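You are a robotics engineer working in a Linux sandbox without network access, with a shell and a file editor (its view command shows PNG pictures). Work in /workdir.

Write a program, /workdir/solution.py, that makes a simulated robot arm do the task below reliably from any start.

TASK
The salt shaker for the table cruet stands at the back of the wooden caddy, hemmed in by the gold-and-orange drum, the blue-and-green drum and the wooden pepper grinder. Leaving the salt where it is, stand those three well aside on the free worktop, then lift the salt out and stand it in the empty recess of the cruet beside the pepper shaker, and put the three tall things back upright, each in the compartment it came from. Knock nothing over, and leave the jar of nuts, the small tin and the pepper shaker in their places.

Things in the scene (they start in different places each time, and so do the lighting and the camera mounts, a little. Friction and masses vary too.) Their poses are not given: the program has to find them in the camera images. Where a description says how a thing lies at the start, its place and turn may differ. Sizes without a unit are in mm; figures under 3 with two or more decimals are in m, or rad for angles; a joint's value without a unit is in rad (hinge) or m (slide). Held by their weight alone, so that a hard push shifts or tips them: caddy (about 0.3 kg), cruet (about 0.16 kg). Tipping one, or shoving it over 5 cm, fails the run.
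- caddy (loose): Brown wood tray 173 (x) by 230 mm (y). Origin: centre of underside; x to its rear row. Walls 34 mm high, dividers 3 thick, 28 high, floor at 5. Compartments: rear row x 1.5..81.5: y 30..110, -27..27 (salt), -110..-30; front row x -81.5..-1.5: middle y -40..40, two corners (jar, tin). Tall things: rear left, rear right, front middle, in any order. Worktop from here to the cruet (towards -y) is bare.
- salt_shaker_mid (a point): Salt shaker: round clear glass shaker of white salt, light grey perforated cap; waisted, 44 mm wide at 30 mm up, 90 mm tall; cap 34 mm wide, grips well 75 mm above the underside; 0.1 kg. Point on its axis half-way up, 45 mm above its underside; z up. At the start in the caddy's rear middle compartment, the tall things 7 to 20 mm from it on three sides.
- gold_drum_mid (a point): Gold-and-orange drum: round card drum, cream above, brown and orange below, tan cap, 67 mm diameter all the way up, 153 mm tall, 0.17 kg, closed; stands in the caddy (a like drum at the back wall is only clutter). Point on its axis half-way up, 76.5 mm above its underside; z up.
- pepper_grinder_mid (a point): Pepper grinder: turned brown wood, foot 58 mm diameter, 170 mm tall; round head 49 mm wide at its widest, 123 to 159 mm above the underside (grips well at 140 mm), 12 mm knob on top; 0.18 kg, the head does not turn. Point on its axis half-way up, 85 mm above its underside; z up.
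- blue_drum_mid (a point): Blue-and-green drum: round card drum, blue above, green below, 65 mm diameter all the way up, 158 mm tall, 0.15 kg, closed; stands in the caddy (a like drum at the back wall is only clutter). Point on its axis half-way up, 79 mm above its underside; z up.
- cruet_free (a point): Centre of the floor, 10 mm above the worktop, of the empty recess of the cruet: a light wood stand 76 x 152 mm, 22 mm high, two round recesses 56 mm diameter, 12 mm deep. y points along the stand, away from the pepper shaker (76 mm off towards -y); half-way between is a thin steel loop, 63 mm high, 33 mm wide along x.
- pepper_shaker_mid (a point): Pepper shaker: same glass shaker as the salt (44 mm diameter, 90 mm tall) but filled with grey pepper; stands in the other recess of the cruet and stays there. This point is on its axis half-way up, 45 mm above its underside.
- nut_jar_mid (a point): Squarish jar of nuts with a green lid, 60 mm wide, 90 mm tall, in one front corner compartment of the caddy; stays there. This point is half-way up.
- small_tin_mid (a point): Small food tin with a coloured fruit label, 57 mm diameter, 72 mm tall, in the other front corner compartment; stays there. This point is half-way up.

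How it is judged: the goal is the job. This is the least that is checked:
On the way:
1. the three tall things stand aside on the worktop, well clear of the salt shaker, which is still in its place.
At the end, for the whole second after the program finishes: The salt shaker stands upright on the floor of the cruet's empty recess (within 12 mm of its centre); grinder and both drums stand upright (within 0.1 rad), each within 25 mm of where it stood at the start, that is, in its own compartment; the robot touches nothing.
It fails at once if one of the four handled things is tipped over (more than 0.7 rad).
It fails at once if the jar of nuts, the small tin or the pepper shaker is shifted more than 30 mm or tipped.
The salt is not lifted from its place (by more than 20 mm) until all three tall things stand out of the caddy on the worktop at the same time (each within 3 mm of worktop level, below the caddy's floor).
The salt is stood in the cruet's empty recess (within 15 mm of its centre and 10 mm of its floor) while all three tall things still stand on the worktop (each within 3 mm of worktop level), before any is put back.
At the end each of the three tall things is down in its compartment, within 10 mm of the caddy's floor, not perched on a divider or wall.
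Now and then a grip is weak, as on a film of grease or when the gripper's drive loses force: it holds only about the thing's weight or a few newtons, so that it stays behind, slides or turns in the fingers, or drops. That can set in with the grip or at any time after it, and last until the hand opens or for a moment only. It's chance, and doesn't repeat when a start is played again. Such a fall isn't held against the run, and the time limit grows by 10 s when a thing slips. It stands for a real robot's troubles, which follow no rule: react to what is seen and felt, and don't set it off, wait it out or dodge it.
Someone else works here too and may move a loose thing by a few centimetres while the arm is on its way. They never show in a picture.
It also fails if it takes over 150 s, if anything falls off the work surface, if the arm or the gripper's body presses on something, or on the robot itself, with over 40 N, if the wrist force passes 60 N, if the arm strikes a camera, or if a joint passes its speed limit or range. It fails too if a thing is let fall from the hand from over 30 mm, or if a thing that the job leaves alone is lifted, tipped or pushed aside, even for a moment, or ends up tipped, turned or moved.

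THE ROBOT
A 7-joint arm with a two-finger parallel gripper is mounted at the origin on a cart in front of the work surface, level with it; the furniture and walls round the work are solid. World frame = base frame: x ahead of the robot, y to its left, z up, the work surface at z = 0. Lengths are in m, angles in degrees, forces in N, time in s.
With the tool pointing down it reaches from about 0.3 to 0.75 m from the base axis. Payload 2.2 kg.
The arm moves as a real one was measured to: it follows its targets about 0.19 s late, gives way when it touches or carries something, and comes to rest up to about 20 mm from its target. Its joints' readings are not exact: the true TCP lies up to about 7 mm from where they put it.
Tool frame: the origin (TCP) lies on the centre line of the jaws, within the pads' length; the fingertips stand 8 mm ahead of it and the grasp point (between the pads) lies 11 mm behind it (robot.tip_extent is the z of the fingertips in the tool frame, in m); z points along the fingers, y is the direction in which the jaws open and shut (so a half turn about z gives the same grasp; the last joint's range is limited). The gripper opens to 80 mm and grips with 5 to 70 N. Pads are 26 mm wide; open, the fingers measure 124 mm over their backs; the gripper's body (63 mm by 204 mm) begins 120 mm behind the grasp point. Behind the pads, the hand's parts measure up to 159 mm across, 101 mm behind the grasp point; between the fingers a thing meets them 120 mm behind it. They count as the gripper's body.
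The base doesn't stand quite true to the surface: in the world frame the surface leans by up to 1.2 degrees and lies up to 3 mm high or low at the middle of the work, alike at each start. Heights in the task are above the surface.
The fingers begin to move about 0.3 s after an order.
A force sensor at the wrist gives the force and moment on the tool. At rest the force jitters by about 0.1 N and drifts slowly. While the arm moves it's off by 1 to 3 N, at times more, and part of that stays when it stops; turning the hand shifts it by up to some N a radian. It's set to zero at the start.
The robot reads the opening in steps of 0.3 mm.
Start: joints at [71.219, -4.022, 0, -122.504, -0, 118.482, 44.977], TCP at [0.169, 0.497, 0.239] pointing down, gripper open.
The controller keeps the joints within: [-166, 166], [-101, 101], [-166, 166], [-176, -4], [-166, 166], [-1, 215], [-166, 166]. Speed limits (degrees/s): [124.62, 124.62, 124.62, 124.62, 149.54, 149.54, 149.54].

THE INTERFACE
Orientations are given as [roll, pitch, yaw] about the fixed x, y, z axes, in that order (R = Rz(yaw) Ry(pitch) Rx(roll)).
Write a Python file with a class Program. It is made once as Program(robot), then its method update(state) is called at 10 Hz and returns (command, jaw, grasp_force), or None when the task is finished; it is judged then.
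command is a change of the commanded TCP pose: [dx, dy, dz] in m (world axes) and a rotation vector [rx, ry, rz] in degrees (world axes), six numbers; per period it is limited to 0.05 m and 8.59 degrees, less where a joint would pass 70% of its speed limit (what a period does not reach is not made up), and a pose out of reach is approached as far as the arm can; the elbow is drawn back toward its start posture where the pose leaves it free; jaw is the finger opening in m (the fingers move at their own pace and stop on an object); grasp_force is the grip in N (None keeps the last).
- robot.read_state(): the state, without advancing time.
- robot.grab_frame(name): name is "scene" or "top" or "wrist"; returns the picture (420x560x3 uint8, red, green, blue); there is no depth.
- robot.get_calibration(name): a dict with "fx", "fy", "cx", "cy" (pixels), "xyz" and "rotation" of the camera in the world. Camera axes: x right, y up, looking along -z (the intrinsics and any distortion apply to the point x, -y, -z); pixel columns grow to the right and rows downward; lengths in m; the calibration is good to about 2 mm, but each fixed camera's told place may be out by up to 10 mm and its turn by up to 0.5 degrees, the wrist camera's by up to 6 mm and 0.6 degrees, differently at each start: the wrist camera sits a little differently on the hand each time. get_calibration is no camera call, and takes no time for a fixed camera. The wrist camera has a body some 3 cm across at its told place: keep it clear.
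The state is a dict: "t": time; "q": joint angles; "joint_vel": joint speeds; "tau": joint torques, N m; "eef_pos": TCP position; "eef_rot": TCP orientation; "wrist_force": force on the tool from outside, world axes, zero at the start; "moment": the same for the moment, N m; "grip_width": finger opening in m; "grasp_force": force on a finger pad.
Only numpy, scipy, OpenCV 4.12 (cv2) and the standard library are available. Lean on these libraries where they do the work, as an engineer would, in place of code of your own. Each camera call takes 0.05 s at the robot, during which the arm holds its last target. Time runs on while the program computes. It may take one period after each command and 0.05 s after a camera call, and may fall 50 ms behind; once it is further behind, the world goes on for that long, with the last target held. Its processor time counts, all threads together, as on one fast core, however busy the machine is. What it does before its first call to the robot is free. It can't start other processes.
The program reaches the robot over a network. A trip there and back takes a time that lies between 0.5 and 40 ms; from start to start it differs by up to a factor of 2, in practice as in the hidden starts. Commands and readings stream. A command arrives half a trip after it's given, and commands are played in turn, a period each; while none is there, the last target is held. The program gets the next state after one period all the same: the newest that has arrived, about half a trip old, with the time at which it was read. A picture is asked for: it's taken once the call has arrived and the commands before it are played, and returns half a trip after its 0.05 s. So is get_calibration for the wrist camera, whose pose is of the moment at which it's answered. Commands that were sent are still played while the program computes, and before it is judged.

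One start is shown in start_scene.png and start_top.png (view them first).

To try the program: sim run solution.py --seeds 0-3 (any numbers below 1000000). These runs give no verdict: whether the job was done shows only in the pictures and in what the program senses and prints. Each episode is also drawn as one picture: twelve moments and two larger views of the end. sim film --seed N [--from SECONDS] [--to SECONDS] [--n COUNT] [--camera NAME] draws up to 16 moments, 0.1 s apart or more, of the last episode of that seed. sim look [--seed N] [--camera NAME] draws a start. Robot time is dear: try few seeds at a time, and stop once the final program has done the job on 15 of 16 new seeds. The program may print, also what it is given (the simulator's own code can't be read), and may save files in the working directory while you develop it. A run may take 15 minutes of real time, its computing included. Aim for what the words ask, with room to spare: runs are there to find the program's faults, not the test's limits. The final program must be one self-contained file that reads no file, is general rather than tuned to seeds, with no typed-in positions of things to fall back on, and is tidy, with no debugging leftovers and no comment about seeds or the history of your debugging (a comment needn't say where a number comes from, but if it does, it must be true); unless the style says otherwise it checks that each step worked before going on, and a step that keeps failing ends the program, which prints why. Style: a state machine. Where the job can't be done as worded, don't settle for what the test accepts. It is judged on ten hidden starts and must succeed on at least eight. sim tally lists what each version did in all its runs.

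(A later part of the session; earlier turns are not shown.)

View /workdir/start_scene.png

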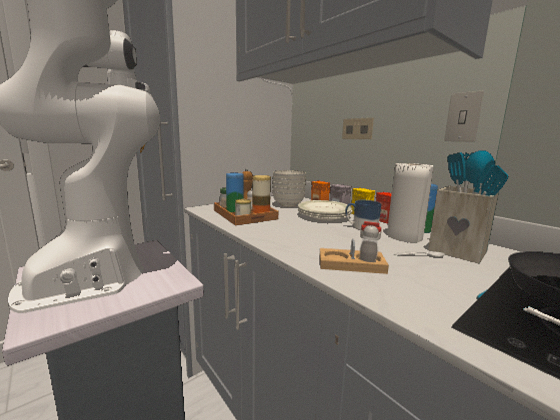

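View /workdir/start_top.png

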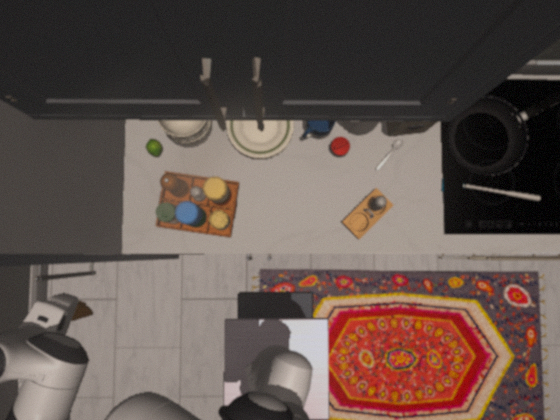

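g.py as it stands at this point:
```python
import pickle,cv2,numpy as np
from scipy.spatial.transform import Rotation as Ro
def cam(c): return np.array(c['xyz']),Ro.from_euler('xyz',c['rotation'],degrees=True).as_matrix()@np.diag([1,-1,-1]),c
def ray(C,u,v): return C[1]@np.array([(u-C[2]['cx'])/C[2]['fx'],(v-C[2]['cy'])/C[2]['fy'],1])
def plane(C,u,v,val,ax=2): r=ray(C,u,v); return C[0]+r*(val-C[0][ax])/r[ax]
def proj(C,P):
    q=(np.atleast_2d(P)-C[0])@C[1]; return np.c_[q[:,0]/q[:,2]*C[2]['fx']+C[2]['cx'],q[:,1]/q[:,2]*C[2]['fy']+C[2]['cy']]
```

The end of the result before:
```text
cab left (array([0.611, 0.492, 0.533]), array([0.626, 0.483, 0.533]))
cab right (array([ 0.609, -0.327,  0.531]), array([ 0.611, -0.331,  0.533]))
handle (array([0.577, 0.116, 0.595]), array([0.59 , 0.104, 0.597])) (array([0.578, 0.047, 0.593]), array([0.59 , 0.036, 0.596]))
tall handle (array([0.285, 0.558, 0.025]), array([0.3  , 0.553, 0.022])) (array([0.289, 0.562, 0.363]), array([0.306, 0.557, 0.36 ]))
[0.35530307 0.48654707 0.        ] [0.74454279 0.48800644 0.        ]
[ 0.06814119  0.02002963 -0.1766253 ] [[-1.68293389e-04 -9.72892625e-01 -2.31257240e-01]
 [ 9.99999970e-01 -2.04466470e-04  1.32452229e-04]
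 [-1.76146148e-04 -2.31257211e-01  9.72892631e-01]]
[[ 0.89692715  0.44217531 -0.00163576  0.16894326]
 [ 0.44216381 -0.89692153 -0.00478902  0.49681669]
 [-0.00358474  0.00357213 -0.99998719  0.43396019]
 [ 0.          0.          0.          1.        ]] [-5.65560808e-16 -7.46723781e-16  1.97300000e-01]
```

```bash
cd /workdir; cat > p1.py <<'E'
import numpy as np, cv2, pickle, time, os
from scipy.spatial.transform import Rotation as Ro
def down(y): return Ro.from_euler('xyz',[180,0,y],degrees=True)
class Program:
    def __init__(s, robot):
        s.r=robot; s.g=s.run(); s.log=[]; s.pics=[]; s.p=None; s.jaw=.08
    def snap(s,tag,n='wrist'):
        im=s.r.grab_frame(n); c=s.r.get_calibration(n); s.pics.append((tag,n,im,c,s.r.read_state()))
    def move(s,p,yaw,T,wait=8):
        p0,y0=s.p.copy(),s.y; n=int(T*10)
        for i in range(1,n+1):
            u=i/n; u=u*u*(3-2*u)
            q=p0+(np.array(p)-p0)*u; y=y0+(yaw-y0)*u
            c=np.r_[q-s.p,0,0,y-s.y]; s.p,s.y=q,y
            yield c
        for i in range(wait): yield np.zeros(6)
    def run(s):
        s.snap('start','top'); s.snap('start','scene'); s.snap('start')
        yield from s.move([.25,.35,.30],30,1.2,0)
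        yield from s.move([.42,.26,.30],0,1.2); s.snap('a')
        yield from s.move([.42,.26,.30],60,1.2); s.snap('b')
        yield from s.move([.42,.26,.30],-60,2); s.snap('c')
        yield from s.move([.40,.27,.22],0,1.2); s.snap('d')
        yield from s.move([.48,.32,.22],0,1); s.snap('e')
        yield from s.move([.48,.20,.22],0,1); s.snap('f')
        for d in ([.002,0,0],)*3+([0,.002,0],)*3+([0,0,.002],)*3+([-.002,0,0],)*3:
            yield from s.move(s.p+d,0,.1,5)
        yield from s.move([.45,0,.22],0,1.2); s.snap('g'); s.snap('g','top'); s.snap('g','scene')
        s.jaw=0.03
        yield from s.move([.45,0,.22],0,.1,15); s.snap('g2')
        s.jaw=0.08
        yield from s.move([.45,-.22,.22],0,1.2); s.snap('h')
        yield from s.move([.45,-.22,.14],0,1.); s.snap('i')
    def update(s, st):
        if s.p is None: s.p=np.array([.169,.497,.239]); s.y=71.219
        s.log.append((st,s.p.copy(),s.y))
        c=next(s.g,None)
        if c is None:
            k=len(os.listdir('/workdir/d'))
            pickle.dump((s.log,s.pics),open('/workdir/d/e%03d.pkl'%k,'wb')); return None
        return c,s.jaw,30
E
time sim run p1.py --seeds 3-4; ls d pics
cat > v2.py <<'E'
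from g import *
import sys
log,pics=pickle.load(open(sys.argv[1],'rb'))
ims=[p[2] for p in pics[2:]][:12]
cv2.imwrite('a.png',np.vstack([np.hstack(ims[i:i+3]) for i in range(0,12,3)])[...,::-1])
np.set_printoptions(precision=1,suppress=True,linewidth=200)
for st,p,y in log[::2]: print('%.2f'%st['t'],p*1e3,(st['eef_pos']-p)*1e3,st['eef_rot']-[0,0,y],st['wrist_force'],'%.1f'%(st['grip_width']*1e3))
E
python3 v2.py d/e008.pkl
```

View /workdir/a.png

```text
seed 3: ran (30.82 s, 0.14 s of it while the program computed)
  peaks (forces smoothed over 0.04 s; joint_speed as a share of its limit): {'wrist_N': 1.19, 'joint_speed': 0.57}
seed 4: ran (30.62 s)
  peaks (forces smoothed over 0.04 s; joint_speed as a share of its limit): {'wrist_N': 1.19, 'joint_speed': 0.57}
seed 3 drawn, picture: /workdir/pics/film_10_3.png
seed 4 drawn, picture: /workdir/pics/film_10_4.png
2 run
d:
e008.pkl
e009.pkl
s000.pkl
s001.pkl
s002.pkl
s003.pkl
s004.pkl
s005.pkl
s006.pkl
s007.pkl

pics:
film_10_3.png
film_10_4.png
0.00 [169. 497. 239.] [-0.4 -1.1 -2.3] [-180.     0.3   -0. ] [0. 0. 0.] 80.5
0.41 [175.  486.1 243.5] [-6.2  9.7 -6.8] [180.    0.3   3. ] [-0.2  0.1 -0. ] 80.5
0.61 [190.  458.9 254.8] [-14.8  32.8 -17.8] [-180.     0.3    7.9] [-0.9  1.1  0.1] 80.2
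0.81 [209.5 423.5 269.5] [-16.8  46.4 -24.3] [-179.9    0.4   10.6] [-0.   0.9 -1.7] 79.9
1.01 [229.  388.1 284.2] [-15.4  46.8 -21.8] [-179.7    0.5   10.9] [ 0.2  0.3 -0.5] 79.9
1.21 [244.  360.9 295.5] [-11.   37.1 -16.1] [-179.6    0.5    8.9] [ 0.5 -0.8 -0.4] 79.9
1.41 [250. 350. 300.] [-3.2 19.4 -8.7] [-179.5    0.4    4.5] [ 1.  -1.4 -0.3] 79.9
1.61 [262.6 343.3 300. ] [-10.5  13.6  -3.9] [-179.3    0.2    3.2] [-0.1 -1.2  0.6] 79.9
1.81 [294.1 326.7 300. ] [-32.2  22.4  -4. ] [-179.5    0.2    6.1] [-0.4 -0.4 -0.4] 79.9
2.01 [335. 305. 300.] [-46.1  22.8  -4.9] [-179.5    0.3    8. ] [-0.6 -0.  -0.3] 79.9
2.21 [375.9 283.3 300. ] [-48.7  18.8  -4.7] [-179.4    0.4    8.2] [ 0.2 -1.1 -0.2] 79.9
2.41 [407.4 266.7 300. ] [-40.8  13.3  -4.4] [-179.4    0.6    6.7] [ 0.2 -1.7  1.2] 79.9
2.61 [420. 260. 300.] [-21.5   3.3  -5.2] [-179.7    0.6    3.5] [ 0.9 -1.5 -0.8] 79.9
2.81 [420. 260. 300.] [-6.  -3.3 -6.4] [180.    0.5   1.1] [ 0.8 -1.5 -0.2] 79.9
3.01 [420. 260. 300.] [-3.9 -3.2 -6.5] [179.9   0.5   0.7] [ 0.1 -1.4 -0.2] 79.9
3.21 [420. 260. 300.] [-3.7 -3.1 -6.1] [179.8   0.4   0.7] [ 0.1 -1.3 -0.3] 79.9
3.41 [420. 260. 300.] [-3.4 -3.5 -5.9] [179.7   0.3   0.7] [ 0.1 -1.4 -0.2] 79.9
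3.69 [420. 260. 300.] [-3.2 -3.8 -5.7] [179.6   0.2  -3.8] [ 0.1 -1.3 -0.2] 79.9
3.89 [420. 260. 300.] [-3.8 -2.9 -5.6] [179.6   0.2 -11. ] [ 0.1 -0.9 -0.1] 79.9
4.09 [420. 260. 300.] [-3.8 -2.9 -5.6] [179.6   0.3 -15.2] [ 0.2 -0.9  0.1] 79.9
4.29 [420. 260. 300.] [-3.8 -2.9 -5.6] [179.7   0.3 -15.9] [ 0.9 -0.8  0.1] 79.9
4.49 [420. 260. 300.] [-3.8 -2.9 -5.6] [179.8   0.4 -13. ] [ 0.2 -0.1 -0.1] 79.9
4.69 [420. 260. 300.] [-3.8 -2.9 -5.6] [179.8   0.4  -6.6] [ 0.3 -0.3  0.1] 79.9
4.89 [420. 260. 300.] [-3.8 -2.8 -5.6] [179.9   0.5  -1.8] [ 0.1  0.2 -0.3] 79.9
5.09 [420. 260. 300.] [-3.8 -2.9 -5.6] [179.9   0.5  -0.9] [ 0.1 -0.4 -0.2] 79.9
5.29 [420. 260. 300.] [-3.6 -3.1 -5.5] [179.9   0.5  -0.7] [ 0.2 -0.2 -0.4] 79.9
5.49 [420. 260. 300.] [-3.4 -3.6 -5.4] [179.8   0.5  -0.7] [ 0.2 -0.2 -0.4] 79.9
5.77 [420. 260. 300.] [-3.  -4.1 -5.2] [179.6   0.5   2.7] [ 0.1 -0.  -0.1] 79.9
5.97 [420. 260. 300.] [-2.  -5.7 -5. ] [179.5   0.6   9.2] [ 0.2  0.1 -0.1] 79.9
6.17 [420. 260. 300.] [-1.7 -6.2 -4.9] [179.3   0.5  14.1] [ 0.  -0.7  0. ] 79.9
6.37 [420. 260. 300.] [-1.9 -6.  -4.9] [179.1   0.3  17.5] [ 0.1  0.1 -0.4] 79.9
6.57 [420. 260. 300.] [-1.9 -6.  -5. ] [179.    0.1  19.4] [ 0.2 -0.5 -0. ] 79.9
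6.77 [420. 260. 300.] [-1.9 -6.2 -5.1] [179.   -0.2  20.2] [ 0.7 -0.3 -0. ] 79.9
6.97 [420. 260. 300.] [-1.9 -6.2 -5.2] [179.1  -0.5  19.5] [ 0.3 -0.8 -0.3] 79.9
7.17 [420. 260. 300.] [-1.9 -6.2 -5.4] [179.2  -0.7  16.8] [-0.4 -1.8 -0.6] 79.9
7.37 [420. 260. 300.] [-2.  -6.1 -5.5] [179.4  -0.8  12.5] [-0.2 -1.7 -0.1] 79.9
7.57 [420. 260. 300.] [-2.  -6.2 -5.5] [179.5  -0.9   6.7] [-0.4 -1.9 -0.4] 79.9
7.77 [420. 260. 300.] [-2.  -6.2 -5.5] [179.6  -0.9   2.9] [-0.7 -1.8 -0.2] 79.9
7.97 [420. 260. 300.] [-2.  -6.1 -5.5] [179.6  -0.9   2.1] [-0.6 -1.8 -0.2] 79.9
8.17 [420. 260. 300.] [-2.  -6.2 -5.5] [179.6  -0.9   2. ] [-0.6 -1.8 -0.2] 79.9
8.37 [420. 260. 300.] [-2.  -6.2 -5.5] [179.6  -0.9   2. ] [-0.7 -1.9 -0.2] 79.9
8.65 [418.5 260.7 294.1] [-0.5 -6.9  0.3] [179.6  -0.9  -2.5] [-0.6 -1.8 -0. ] 79.9
8.85 [414.8 262.6 279.3] [ 2.3 -8.3 12.1] [179.2  -0.8  -9.9] [-0.6 -1.9  0.4] 79.9
9.05 [410. 265. 260.] [ 3.4 -7.4 18.5] [178.7  -0.6 -14. ] [ 0.1 -1.  -0.1] 79.9
9.25 [405.2 267.4 240.7] [ 3.2 -6.2 17.8] [178.6  -0.1 -14.7] [-0.3 -1.5  0.3] 79.9
9.45 [401.5 269.3 225.9] [ 1.7 -5.4 12.9] [178.7   0.4 -11.9] [-0.4 -1.9  0.2] 79.9
9.65 [400. 270. 220.] [-1.2 -4.3  4. ] [178.9   0.7  -5.5] [-0.2 -1.4 -0.3] 79.9
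9.85 [400. 270. 220.] [-3.3 -3.6 -2.2] [178.9   0.9  -0.7] [ 0.2 -1.4 -0.3] 79.9
10.05 [400. 270. 220.] [-3.2 -3.4 -2.4] [179.    0.8   0.2] [ 0.2 -1.1 -0.1] 79.9
10.25 [400. 270. 220.] [-3.2 -3.3 -2.4] [179.    0.8   0.3] [ 0.2 -1.2 -0.2] 79.9
10.45 [400. 270. 220.] [-3.2 -3.4 -2.4] [179.    0.8   0.4] [ 0.2 -1.3 -0.1] 79.9
10.73 [408.3 275.2 220. ] [-11.3  -8.4  -2.3] [179.    0.8   0.4] [ 0.3 -1.3 -0.2] 79.9
10.93 [428.2 287.6 220. ] [-27.3 -18.2  -2.4] [179.2   0.6   0.4] [-0.4 -1.8 -0. ] 79.9
11.13 [451.8 302.4 220. ] [-34.8 -22.1  -0.9] [179.4   0.2   0.5] [-0.1 -1.4 -0.6] 79.9
11.33 [471.7 314.8 220. ] [-29.9 -18.5  -1.4] [179.7  -0.2   0.5] [-0.2 -1.2  0.1] 79.9
11.53 [480. 320. 220.] [-15.1  -9.1  -4.1] [180.   -0.6   0.5] [ 0.1 -0.7 -0. ] 79.9
11.73 [480. 320. 220.] [-3.3 -1.5 -6.8] [180.   -0.7   0.5] [ 0.6 -0.9 -0.6] 79.9
11.93 [480. 320. 220.] [-1.6 -0.3 -6.8] [180.   -0.6   0.5] [ 0.3 -1.2 -0.2] 79.9
12.13 [480. 320. 220.] [-1.4 -0.2 -6.2] [180.   -0.6   0.5] [ 0.2 -1.3 -0.2] 79.9
12.33 [480. 320. 220.] [-1.4 -0.2 -6.3] [180.   -0.6   0.5] [ 0.2 -1.3 -0.3] 79.9
12.62 [480.  307.5 220. ] [-1.4 12.1 -6.3] [180.   -0.6   0.5] [ 0.2 -1.  -0.3] 79.9
12.82 [480.  277.8 220. ] [ 2.4 33.9 -6.8] [179.8  -0.5   0.6] [-0.2 -0.3 -0.1] 79.9
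13.02 [480.  242.2 220. ] [ 7.6 41.3 -9. ] [179.4  -0.    0.6] [ 0.9 -0.5 -0.1] 79.9
13.22 [480.  212.5 220. ] [ 8.3 33.2 -8.1] [179.3   0.4   0.4] [-0.3 -1.4 -0.2] 79.9
13.42 [480. 200. 220.] [ 5.7 14.7 -6.2] [179.4   0.7   0.3] [-0.1 -2.1  0.3] 79.9
13.62 [480. 200. 220.] [ 2.4  1.5 -5.3] [179.4   0.9   0.3] [ 0.2 -2.  -0.5] 79.9
13.82 [480. 200. 220.] [ 1.   0.6 -5.5] [179.4   1.    0.3] [ 0.3 -1.6 -0.1] 79.9
14.02 [480. 200. 220.] [ 0.9  0.6 -5.7] [179.4   1.    0.4] [ 0.3 -1.  -0.1] 79.9
14.22 [480. 200. 220.] [ 0.9  0.6 -5.7] [179.4   1.    0.4] [ 0.2 -1.  -0.1] 79.9
14.50 [482. 200. 220.] [-1.1  0.6 -5.7] [179.4   1.    0.4] [ 0.2 -1.  -0.2] 79.9
14.70 [482. 200. 220.] [-0.8 -0.1 -5.7] [179.4   1.    0.4] [-0.  -1.  -0.2] 79.9
14.90 [482. 200. 220.] [-0.8 -0.3 -5.7] [179.4   1.    0.4] [-0.1 -1.1 -0.3] 79.9
15.10 [484. 200. 220.] [-2.7 -0.3 -5.7] [179.4   1.    0.4] [-0.  -1.1 -0.1] 79.9
15.30 [484. 200. 220.] [-2.5 -1.  -5.6] [179.4   1.    0.4] [ 0.1 -1.2 -0.1] 79.9
15.50 [484. 200. 220.] [-2.5 -1.1 -5.6] [179.4   1.    0.4] [ 0.2 -1.  -0.1] 79.9
15.70 [486. 200. 220.] [-4.4 -1.1 -5.7] [179.4   1.    0.4] [ 0.3 -1.1 -0.2] 79.9
15.90 [486. 200. 220.] [-4.2 -1.8 -5.7] [179.4   1.    0.4] [ 0.1 -1.2 -0.2] 79.9
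16.10 [486. 200. 220.] [-4.1 -1.9 -5.7] [179.4   1.    0.4] [ 0.3 -1.1 -0.2] 79.9
16.30 [486. 202. 220.] [-4.3 -3.5 -5.6] [179.4   0.9   0.5] [ 0.3 -1.4  0.1] 79.9
16.50 [486. 202. 220.] [-4.8 -2.2 -5.6] [179.4   0.9   0.6] [ 0.1 -1.2 -0.1] 79.9
16.70 [486. 202. 220.] [-4.8 -2.2 -5.6] [179.3   0.9   0.6] [ 0.1 -1.3 -0. ] 79.9
16.90 [486. 204. 220.] [-4.8 -4.  -5.6] [179.3   0.9   0.6] [ 0.2 -1.3 -0.3] 79.9
17.10 [486. 204. 220.] [-5.4 -2.8 -5.6] [179.3   0.9   0.8] [ 0.3 -1.1 -0.1] 79.9
17.30 [486. 204. 220.] [-5.4 -2.7 -5.6] [179.3   0.9   0.8] [ 0.3 -1.2 -0.1] 79.9
17.50 [486. 206. 220.] [-5.4 -4.6 -5.6] [179.3   0.9   0.8] [ 0.2 -1.3 -0.2] 79.9
17.70 [486. 206. 220.] [-6.  -3.4 -5.6] [179.3   0.9   1. ] [ 0.5 -1.1 -0.1] 79.9
17.90 [486. 206. 220.] [-6.  -3.2 -5.6] [179.3   0.9   1. ] [ 0.2 -1.3 -0.2] 79.9
18.10 [486. 206. 222.] [-5.8 -3.3 -7.4] [179.3   0.9   0.9] [-0.  -1.2 -0.2] 79.9
18.30 [486. 206. 222.] [-4.9 -3.  -6.5] [179.4   0.8   0.9] [ 0.5 -1.1 -0.1] 79.9
18.50 [486. 206. 222.] [-4.8 -2.9 -6.4] [179.4   0.8   0.9] [ 0.4 -1.3 -0.1] 79.9
18.70 [486. 206. 224.] [-4.6 -2.9 -8.1] [179.4   0.7   1. ] [ 0.2 -1.1 -0.4] 79.9
18.90 [486. 206. 224.] [-3.7 -2.5 -7.1] [179.4   0.6   1. ] [ 0.4 -1.2 -0.1] 79.9
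19.10 [486. 206. 224.] [-3.6 -2.5 -7. ] [179.4   0.6   0.9] [ 0.4 -1.3 -0.2] 79.9
19.30 [486. 206. 226.] [-3.4 -2.3 -8.7] [179.4   0.6   1. ] [ 0.3 -1.2 -0.3] 79.9
19.50 [486. 206. 226.] [-2.5 -2.  -7.7] [179.5   0.5   0.9] [ 0.2 -1.4 -0.2] 79.9
19.70 [486. 206. 226.] [-2.4 -1.9 -7.6] [179.5   0.4   0.9] [ 0.3 -1.3 -0.2] 79.9
19.90 [484. 206. 226.] [-0.4 -1.8 -7.6] [179.5   0.4   1. ] [ 0.2 -1.3 -0. ] 79.9
20.10 [484. 206. 226.] [-0.7 -1.3 -7.6] [179.5   0.4   1. ] [ 0.2 -1.3 -0.3] 79.9
20.30 [484. 206. 226.] [-0.7 -1.3 -7.6] [179.5   0.4   1. ] [ 0.1 -1.2 -0.2] 79.9
20.50 [482. 206. 226.] [ 1.3 -1.2 -7.6] [179.5   0.4   1. ] [ 0.1 -1.3 -0.2] 79.9
20.70 [482. 206. 226.] [ 1.1 -0.7 -7.6] [179.5   0.4   1.1] [ 0.1 -1.3 -0.1] 79.9
20.90 [482. 206. 226.] [ 1.1 -0.7 -7.6] [179.5   0.4   1.1] [ 0.2 -1.3 -0.2] 79.9
21.10 [480. 206. 226.] [ 3.  -0.6 -7.6] [179.5   0.4   1.1] [ 0.2 -1.3 -0.1] 79.9
21.30 [480. 206. 226.] [ 2.8 -0.1 -7.6] [179.5   0.4   1.2] [ 0.1 -1.3 -0.1] 79.9
21.50 [480. 206. 226.] [ 2.8 -0.  -7.6] [179.5   0.4   1.2] [ 0.2 -1.3 -0.1] 79.9
21.70 [477.8 190.7 225.6] [ 5.2 14.8 -7.1] [179.5   0.4   1.1] [ 0.3 -0.9  0.2] 79.9
21.90 [472.2 152.6 224.4] [ 9.9 41.5 -6.5] [179.4   0.6   0.7] [ 0.6  0.5 -0.4] 79.9
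22.10 [465. 103. 223.] [12.9 54.5 -6.1] [179.5   1.1   0.5] [ 0.5 -0.5 -0.4] 79.9
22.30 [457.8  53.4 221.6] [12.9 52.1 -4.8] [179.8   1.5   0.2] [-0.7 -1.1  0.3] 79.9
22.50 [452.2  15.3 220.4] [ 9.1 39.1 -3.8] [179.9   1.7   0.1] [-0.2 -1.7  0.4] 79.9
22.70 [450.   0. 220.] [ 3.3 17.  -3.9] [-179.9    1.7    0.1] [ 0.  -2.1  0.5] 79.9
22.90 [450.   0. 220.] [-0.5  2.5 -4.3] [-179.7    1.6    0.1] [ 0.  -1.6 -0.1] 79.9
23.10 [450.   0. 220.] [-1.   2.1 -4.6] [-179.7    1.6    0.2] [ 0.3 -1.1 -0.1] 79.9
23.30 [450.   0. 220.] [-1.   2.4 -4.7] [-179.8    1.6    0.3] [ 0.7 -1.1 -0.2] 79.9
23.50 [450.   0. 220.] [-1.   1.7 -4.5] [-180.     1.5    0.4] [ 0.5 -1.2 -0.4] 79.9
23.92 [450.   0. 220.] [-1.1  0.8 -4.4] [179.8   1.5   0.4] [ 0.3 -0.9 -0.2] 79.9
24.12 [450.   0. 220.] [-1.1  0.4 -4.4] [179.7   1.5   0.5] [ 0.3 -1.  -0.3] 75.3
24.32 [450.   0. 220.] [-1.2 -0.2 -4.3] [179.6   1.5   0.5] [ 0.3 -1.  -0.1] 56.0
24.52 [450.   0. 220.] [-1.2 -0.7 -4.3] [179.5   1.5   0.5] [ 0.3 -1.  -0.1] 36.1
24.72 [450.   0. 220.] [-1.2 -1.1 -4.2] [179.4   1.5   0.6] [ 0.4 -1.1 -0.2] 29.9
24.92 [450.   0. 220.] [-1.2 -1.6 -4.2] [179.3   1.5   0.6] [ 0.3 -1.  -0.2] 29.9
25.12 [450.   0. 220.] [-1.2 -2.  -4.2] [179.2   1.5   0.6] [ 0.3 -0.9 -0.3] 29.9
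25.32 [450.   0. 220.] [-1.3 -2.3 -4.1] [179.1   1.5   0.7] [ 0.2 -1.  -0.1] 29.9
25.60 [450.  -16.3 220. ] [-1.3 12.9 -4.2] [179.    1.5   0.7] [ 0.2 -0.6 -0.1] 29.9
25.80 [450. -57. 220.] [-1.4 40.7 -4.1] [179.1   1.5   0.8] [0.6 0.4 0.5] 34.8
26.00 [ 450. -110.  220.] [-3.1 56.4 -4.2] [179.7   1.3   0.6] [ 0.4 -0.2 -0.9] 54.1
26.20 [ 450. -163.  220.] [-7.4 58.3 -3.4] [-179.5    0.8    0.3] [ 0.5 -0.6 -0.6] 74.1
26.40 [ 450.  -203.7  220. ] [-8.9 47.9 -1.9] [-179.2    0.4    0.3] [ 1.  -1.7 -0.3] 79.9
26.60 [ 450. -220.  220.] [-8.7 23.3 -2.3] [-179.5    0.4    0.3] [ 0.5 -2.5  0.4] 79.9
26.80 [ 450. -220.  220.] [-7.4  4.4 -3.9] [-179.9    0.6    0.4] [ 0.6 -1.8 -0.3] 79.9
27.00 [ 450. -220.  220.] [-6.3  3.  -4.5] [-179.9    0.7    0.5] [ 0.5 -1.3 -0.2] 79.9
27.20 [ 450. -220.  220.] [-5.9  3.6 -4.3] [179.9   0.8   0.6] [ 0.1 -1.2 -0.3] 79.9
27.40 [ 450. -220.  220.] [-6.2  2.9 -4. ] [179.8   0.8   0.6] [ 0.3 -1.1 -0.3] 79.9
27.68 [ 450.  -220.   211.7] [-6.5  2.3  4.3] [179.7   0.9   0.6] [ 0.2 -1.4 -0.1] 79.9
27.88 [ 450.  -220.   191.8] [-5.7  1.2 19.5] [179.6   1.    0.7] [ 0.3 -1.   0.4] 79.9
28.08 [ 450.  -220.   168.2] [-4.2 -0.1 24.9] [179.4   1.1   0.8] [ 0.8 -1.5  0. ] 79.9
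28.28 [ 450.  -220.   148.3] [-4.4 -0.  19.7] [179.4   1.2   0.8] [ 0.3 -1.3 -0.2] 79.9
28.48 [ 450. -220.  140.] [-4.8  0.1  7.3] [179.5   1.4   0.8] [ 0.2 -0.8 -0.4] 79.9
28.68 [ 450. -220.  140.] [-5.  -0.  -2.1] [179.5   1.5   0.8] [ 0.2 -1.  -0.5] 79.9
28.88 [ 450. -220.  140.] [-4.7 -0.2 -2.5] [179.5   1.5   0.8] [ 0.3 -1.1 -0.2] 79.9
29.08 [ 450. -220.  140.] [-4.7 -0.3 -2.5] [179.5   1.5   0.8] [ 0.3 -1.1 -0.1] 79.9
29.28 [ 450. -220.  140.] [-4.6 -0.2 -2.5] [179.5   1.5   0.8] [ 0.2 -1.1 -0.1] 79.9

real	1m3.579s
user	0m0.035s
sys	0m0.012s
```

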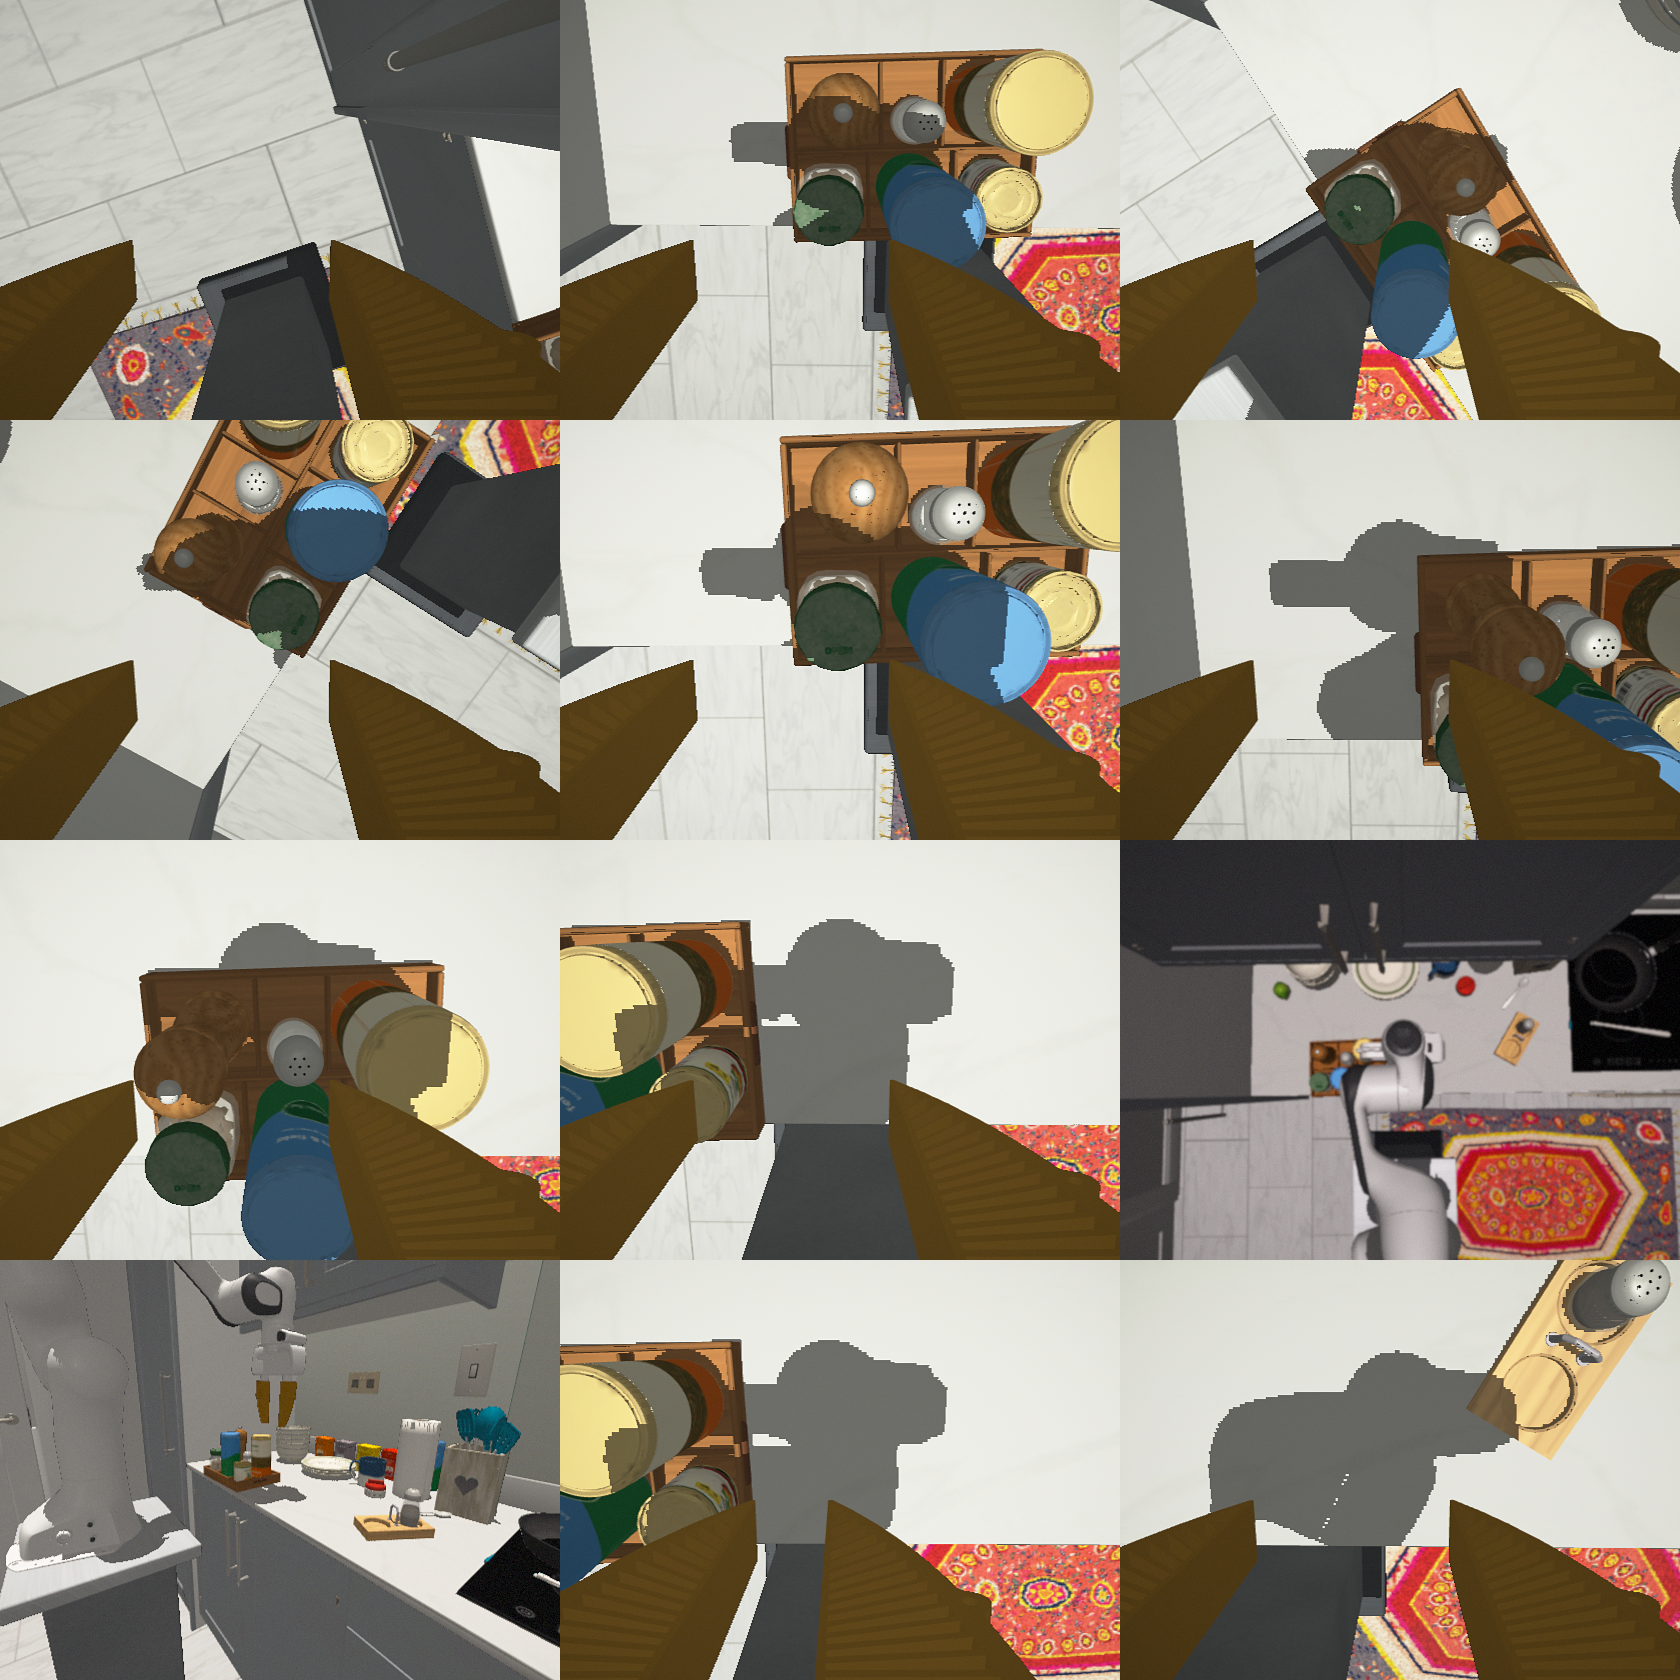

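```bash
cd /workdir; cat > v3.py <<'E'
from g import *
D=[pickle.load(open('d/s%03d.pkl'%i,'rb')) for i in range(8)]
t=[cv2.resize(d['wrist'][0][215:335,80:380],None,fx=3,fy=3,interpolation=cv2.INTER_NEAREST) for d in D]
cv2.imwrite('b.png',np.vstack([np.hstack(t[i:i+2]) for i in range(0,8,2)])[...,::-1])
log,pics=pickle.load(open('d/e009.pkl','rb'))
ims=[p[2] for p in pics if p[1]=='wrist' and p[0] in 'a d e f h i'.split()]
cv2.imwrite('a.png',cv2.resize(np.vstack([np.hstack(ims[i:i+2]) for i in range(0,6,2)])[...,::-1],None,fx=1.5,fy=1.5))
E
python3 v3.py
```

View /workdir/a.png

View /workdir/b.png

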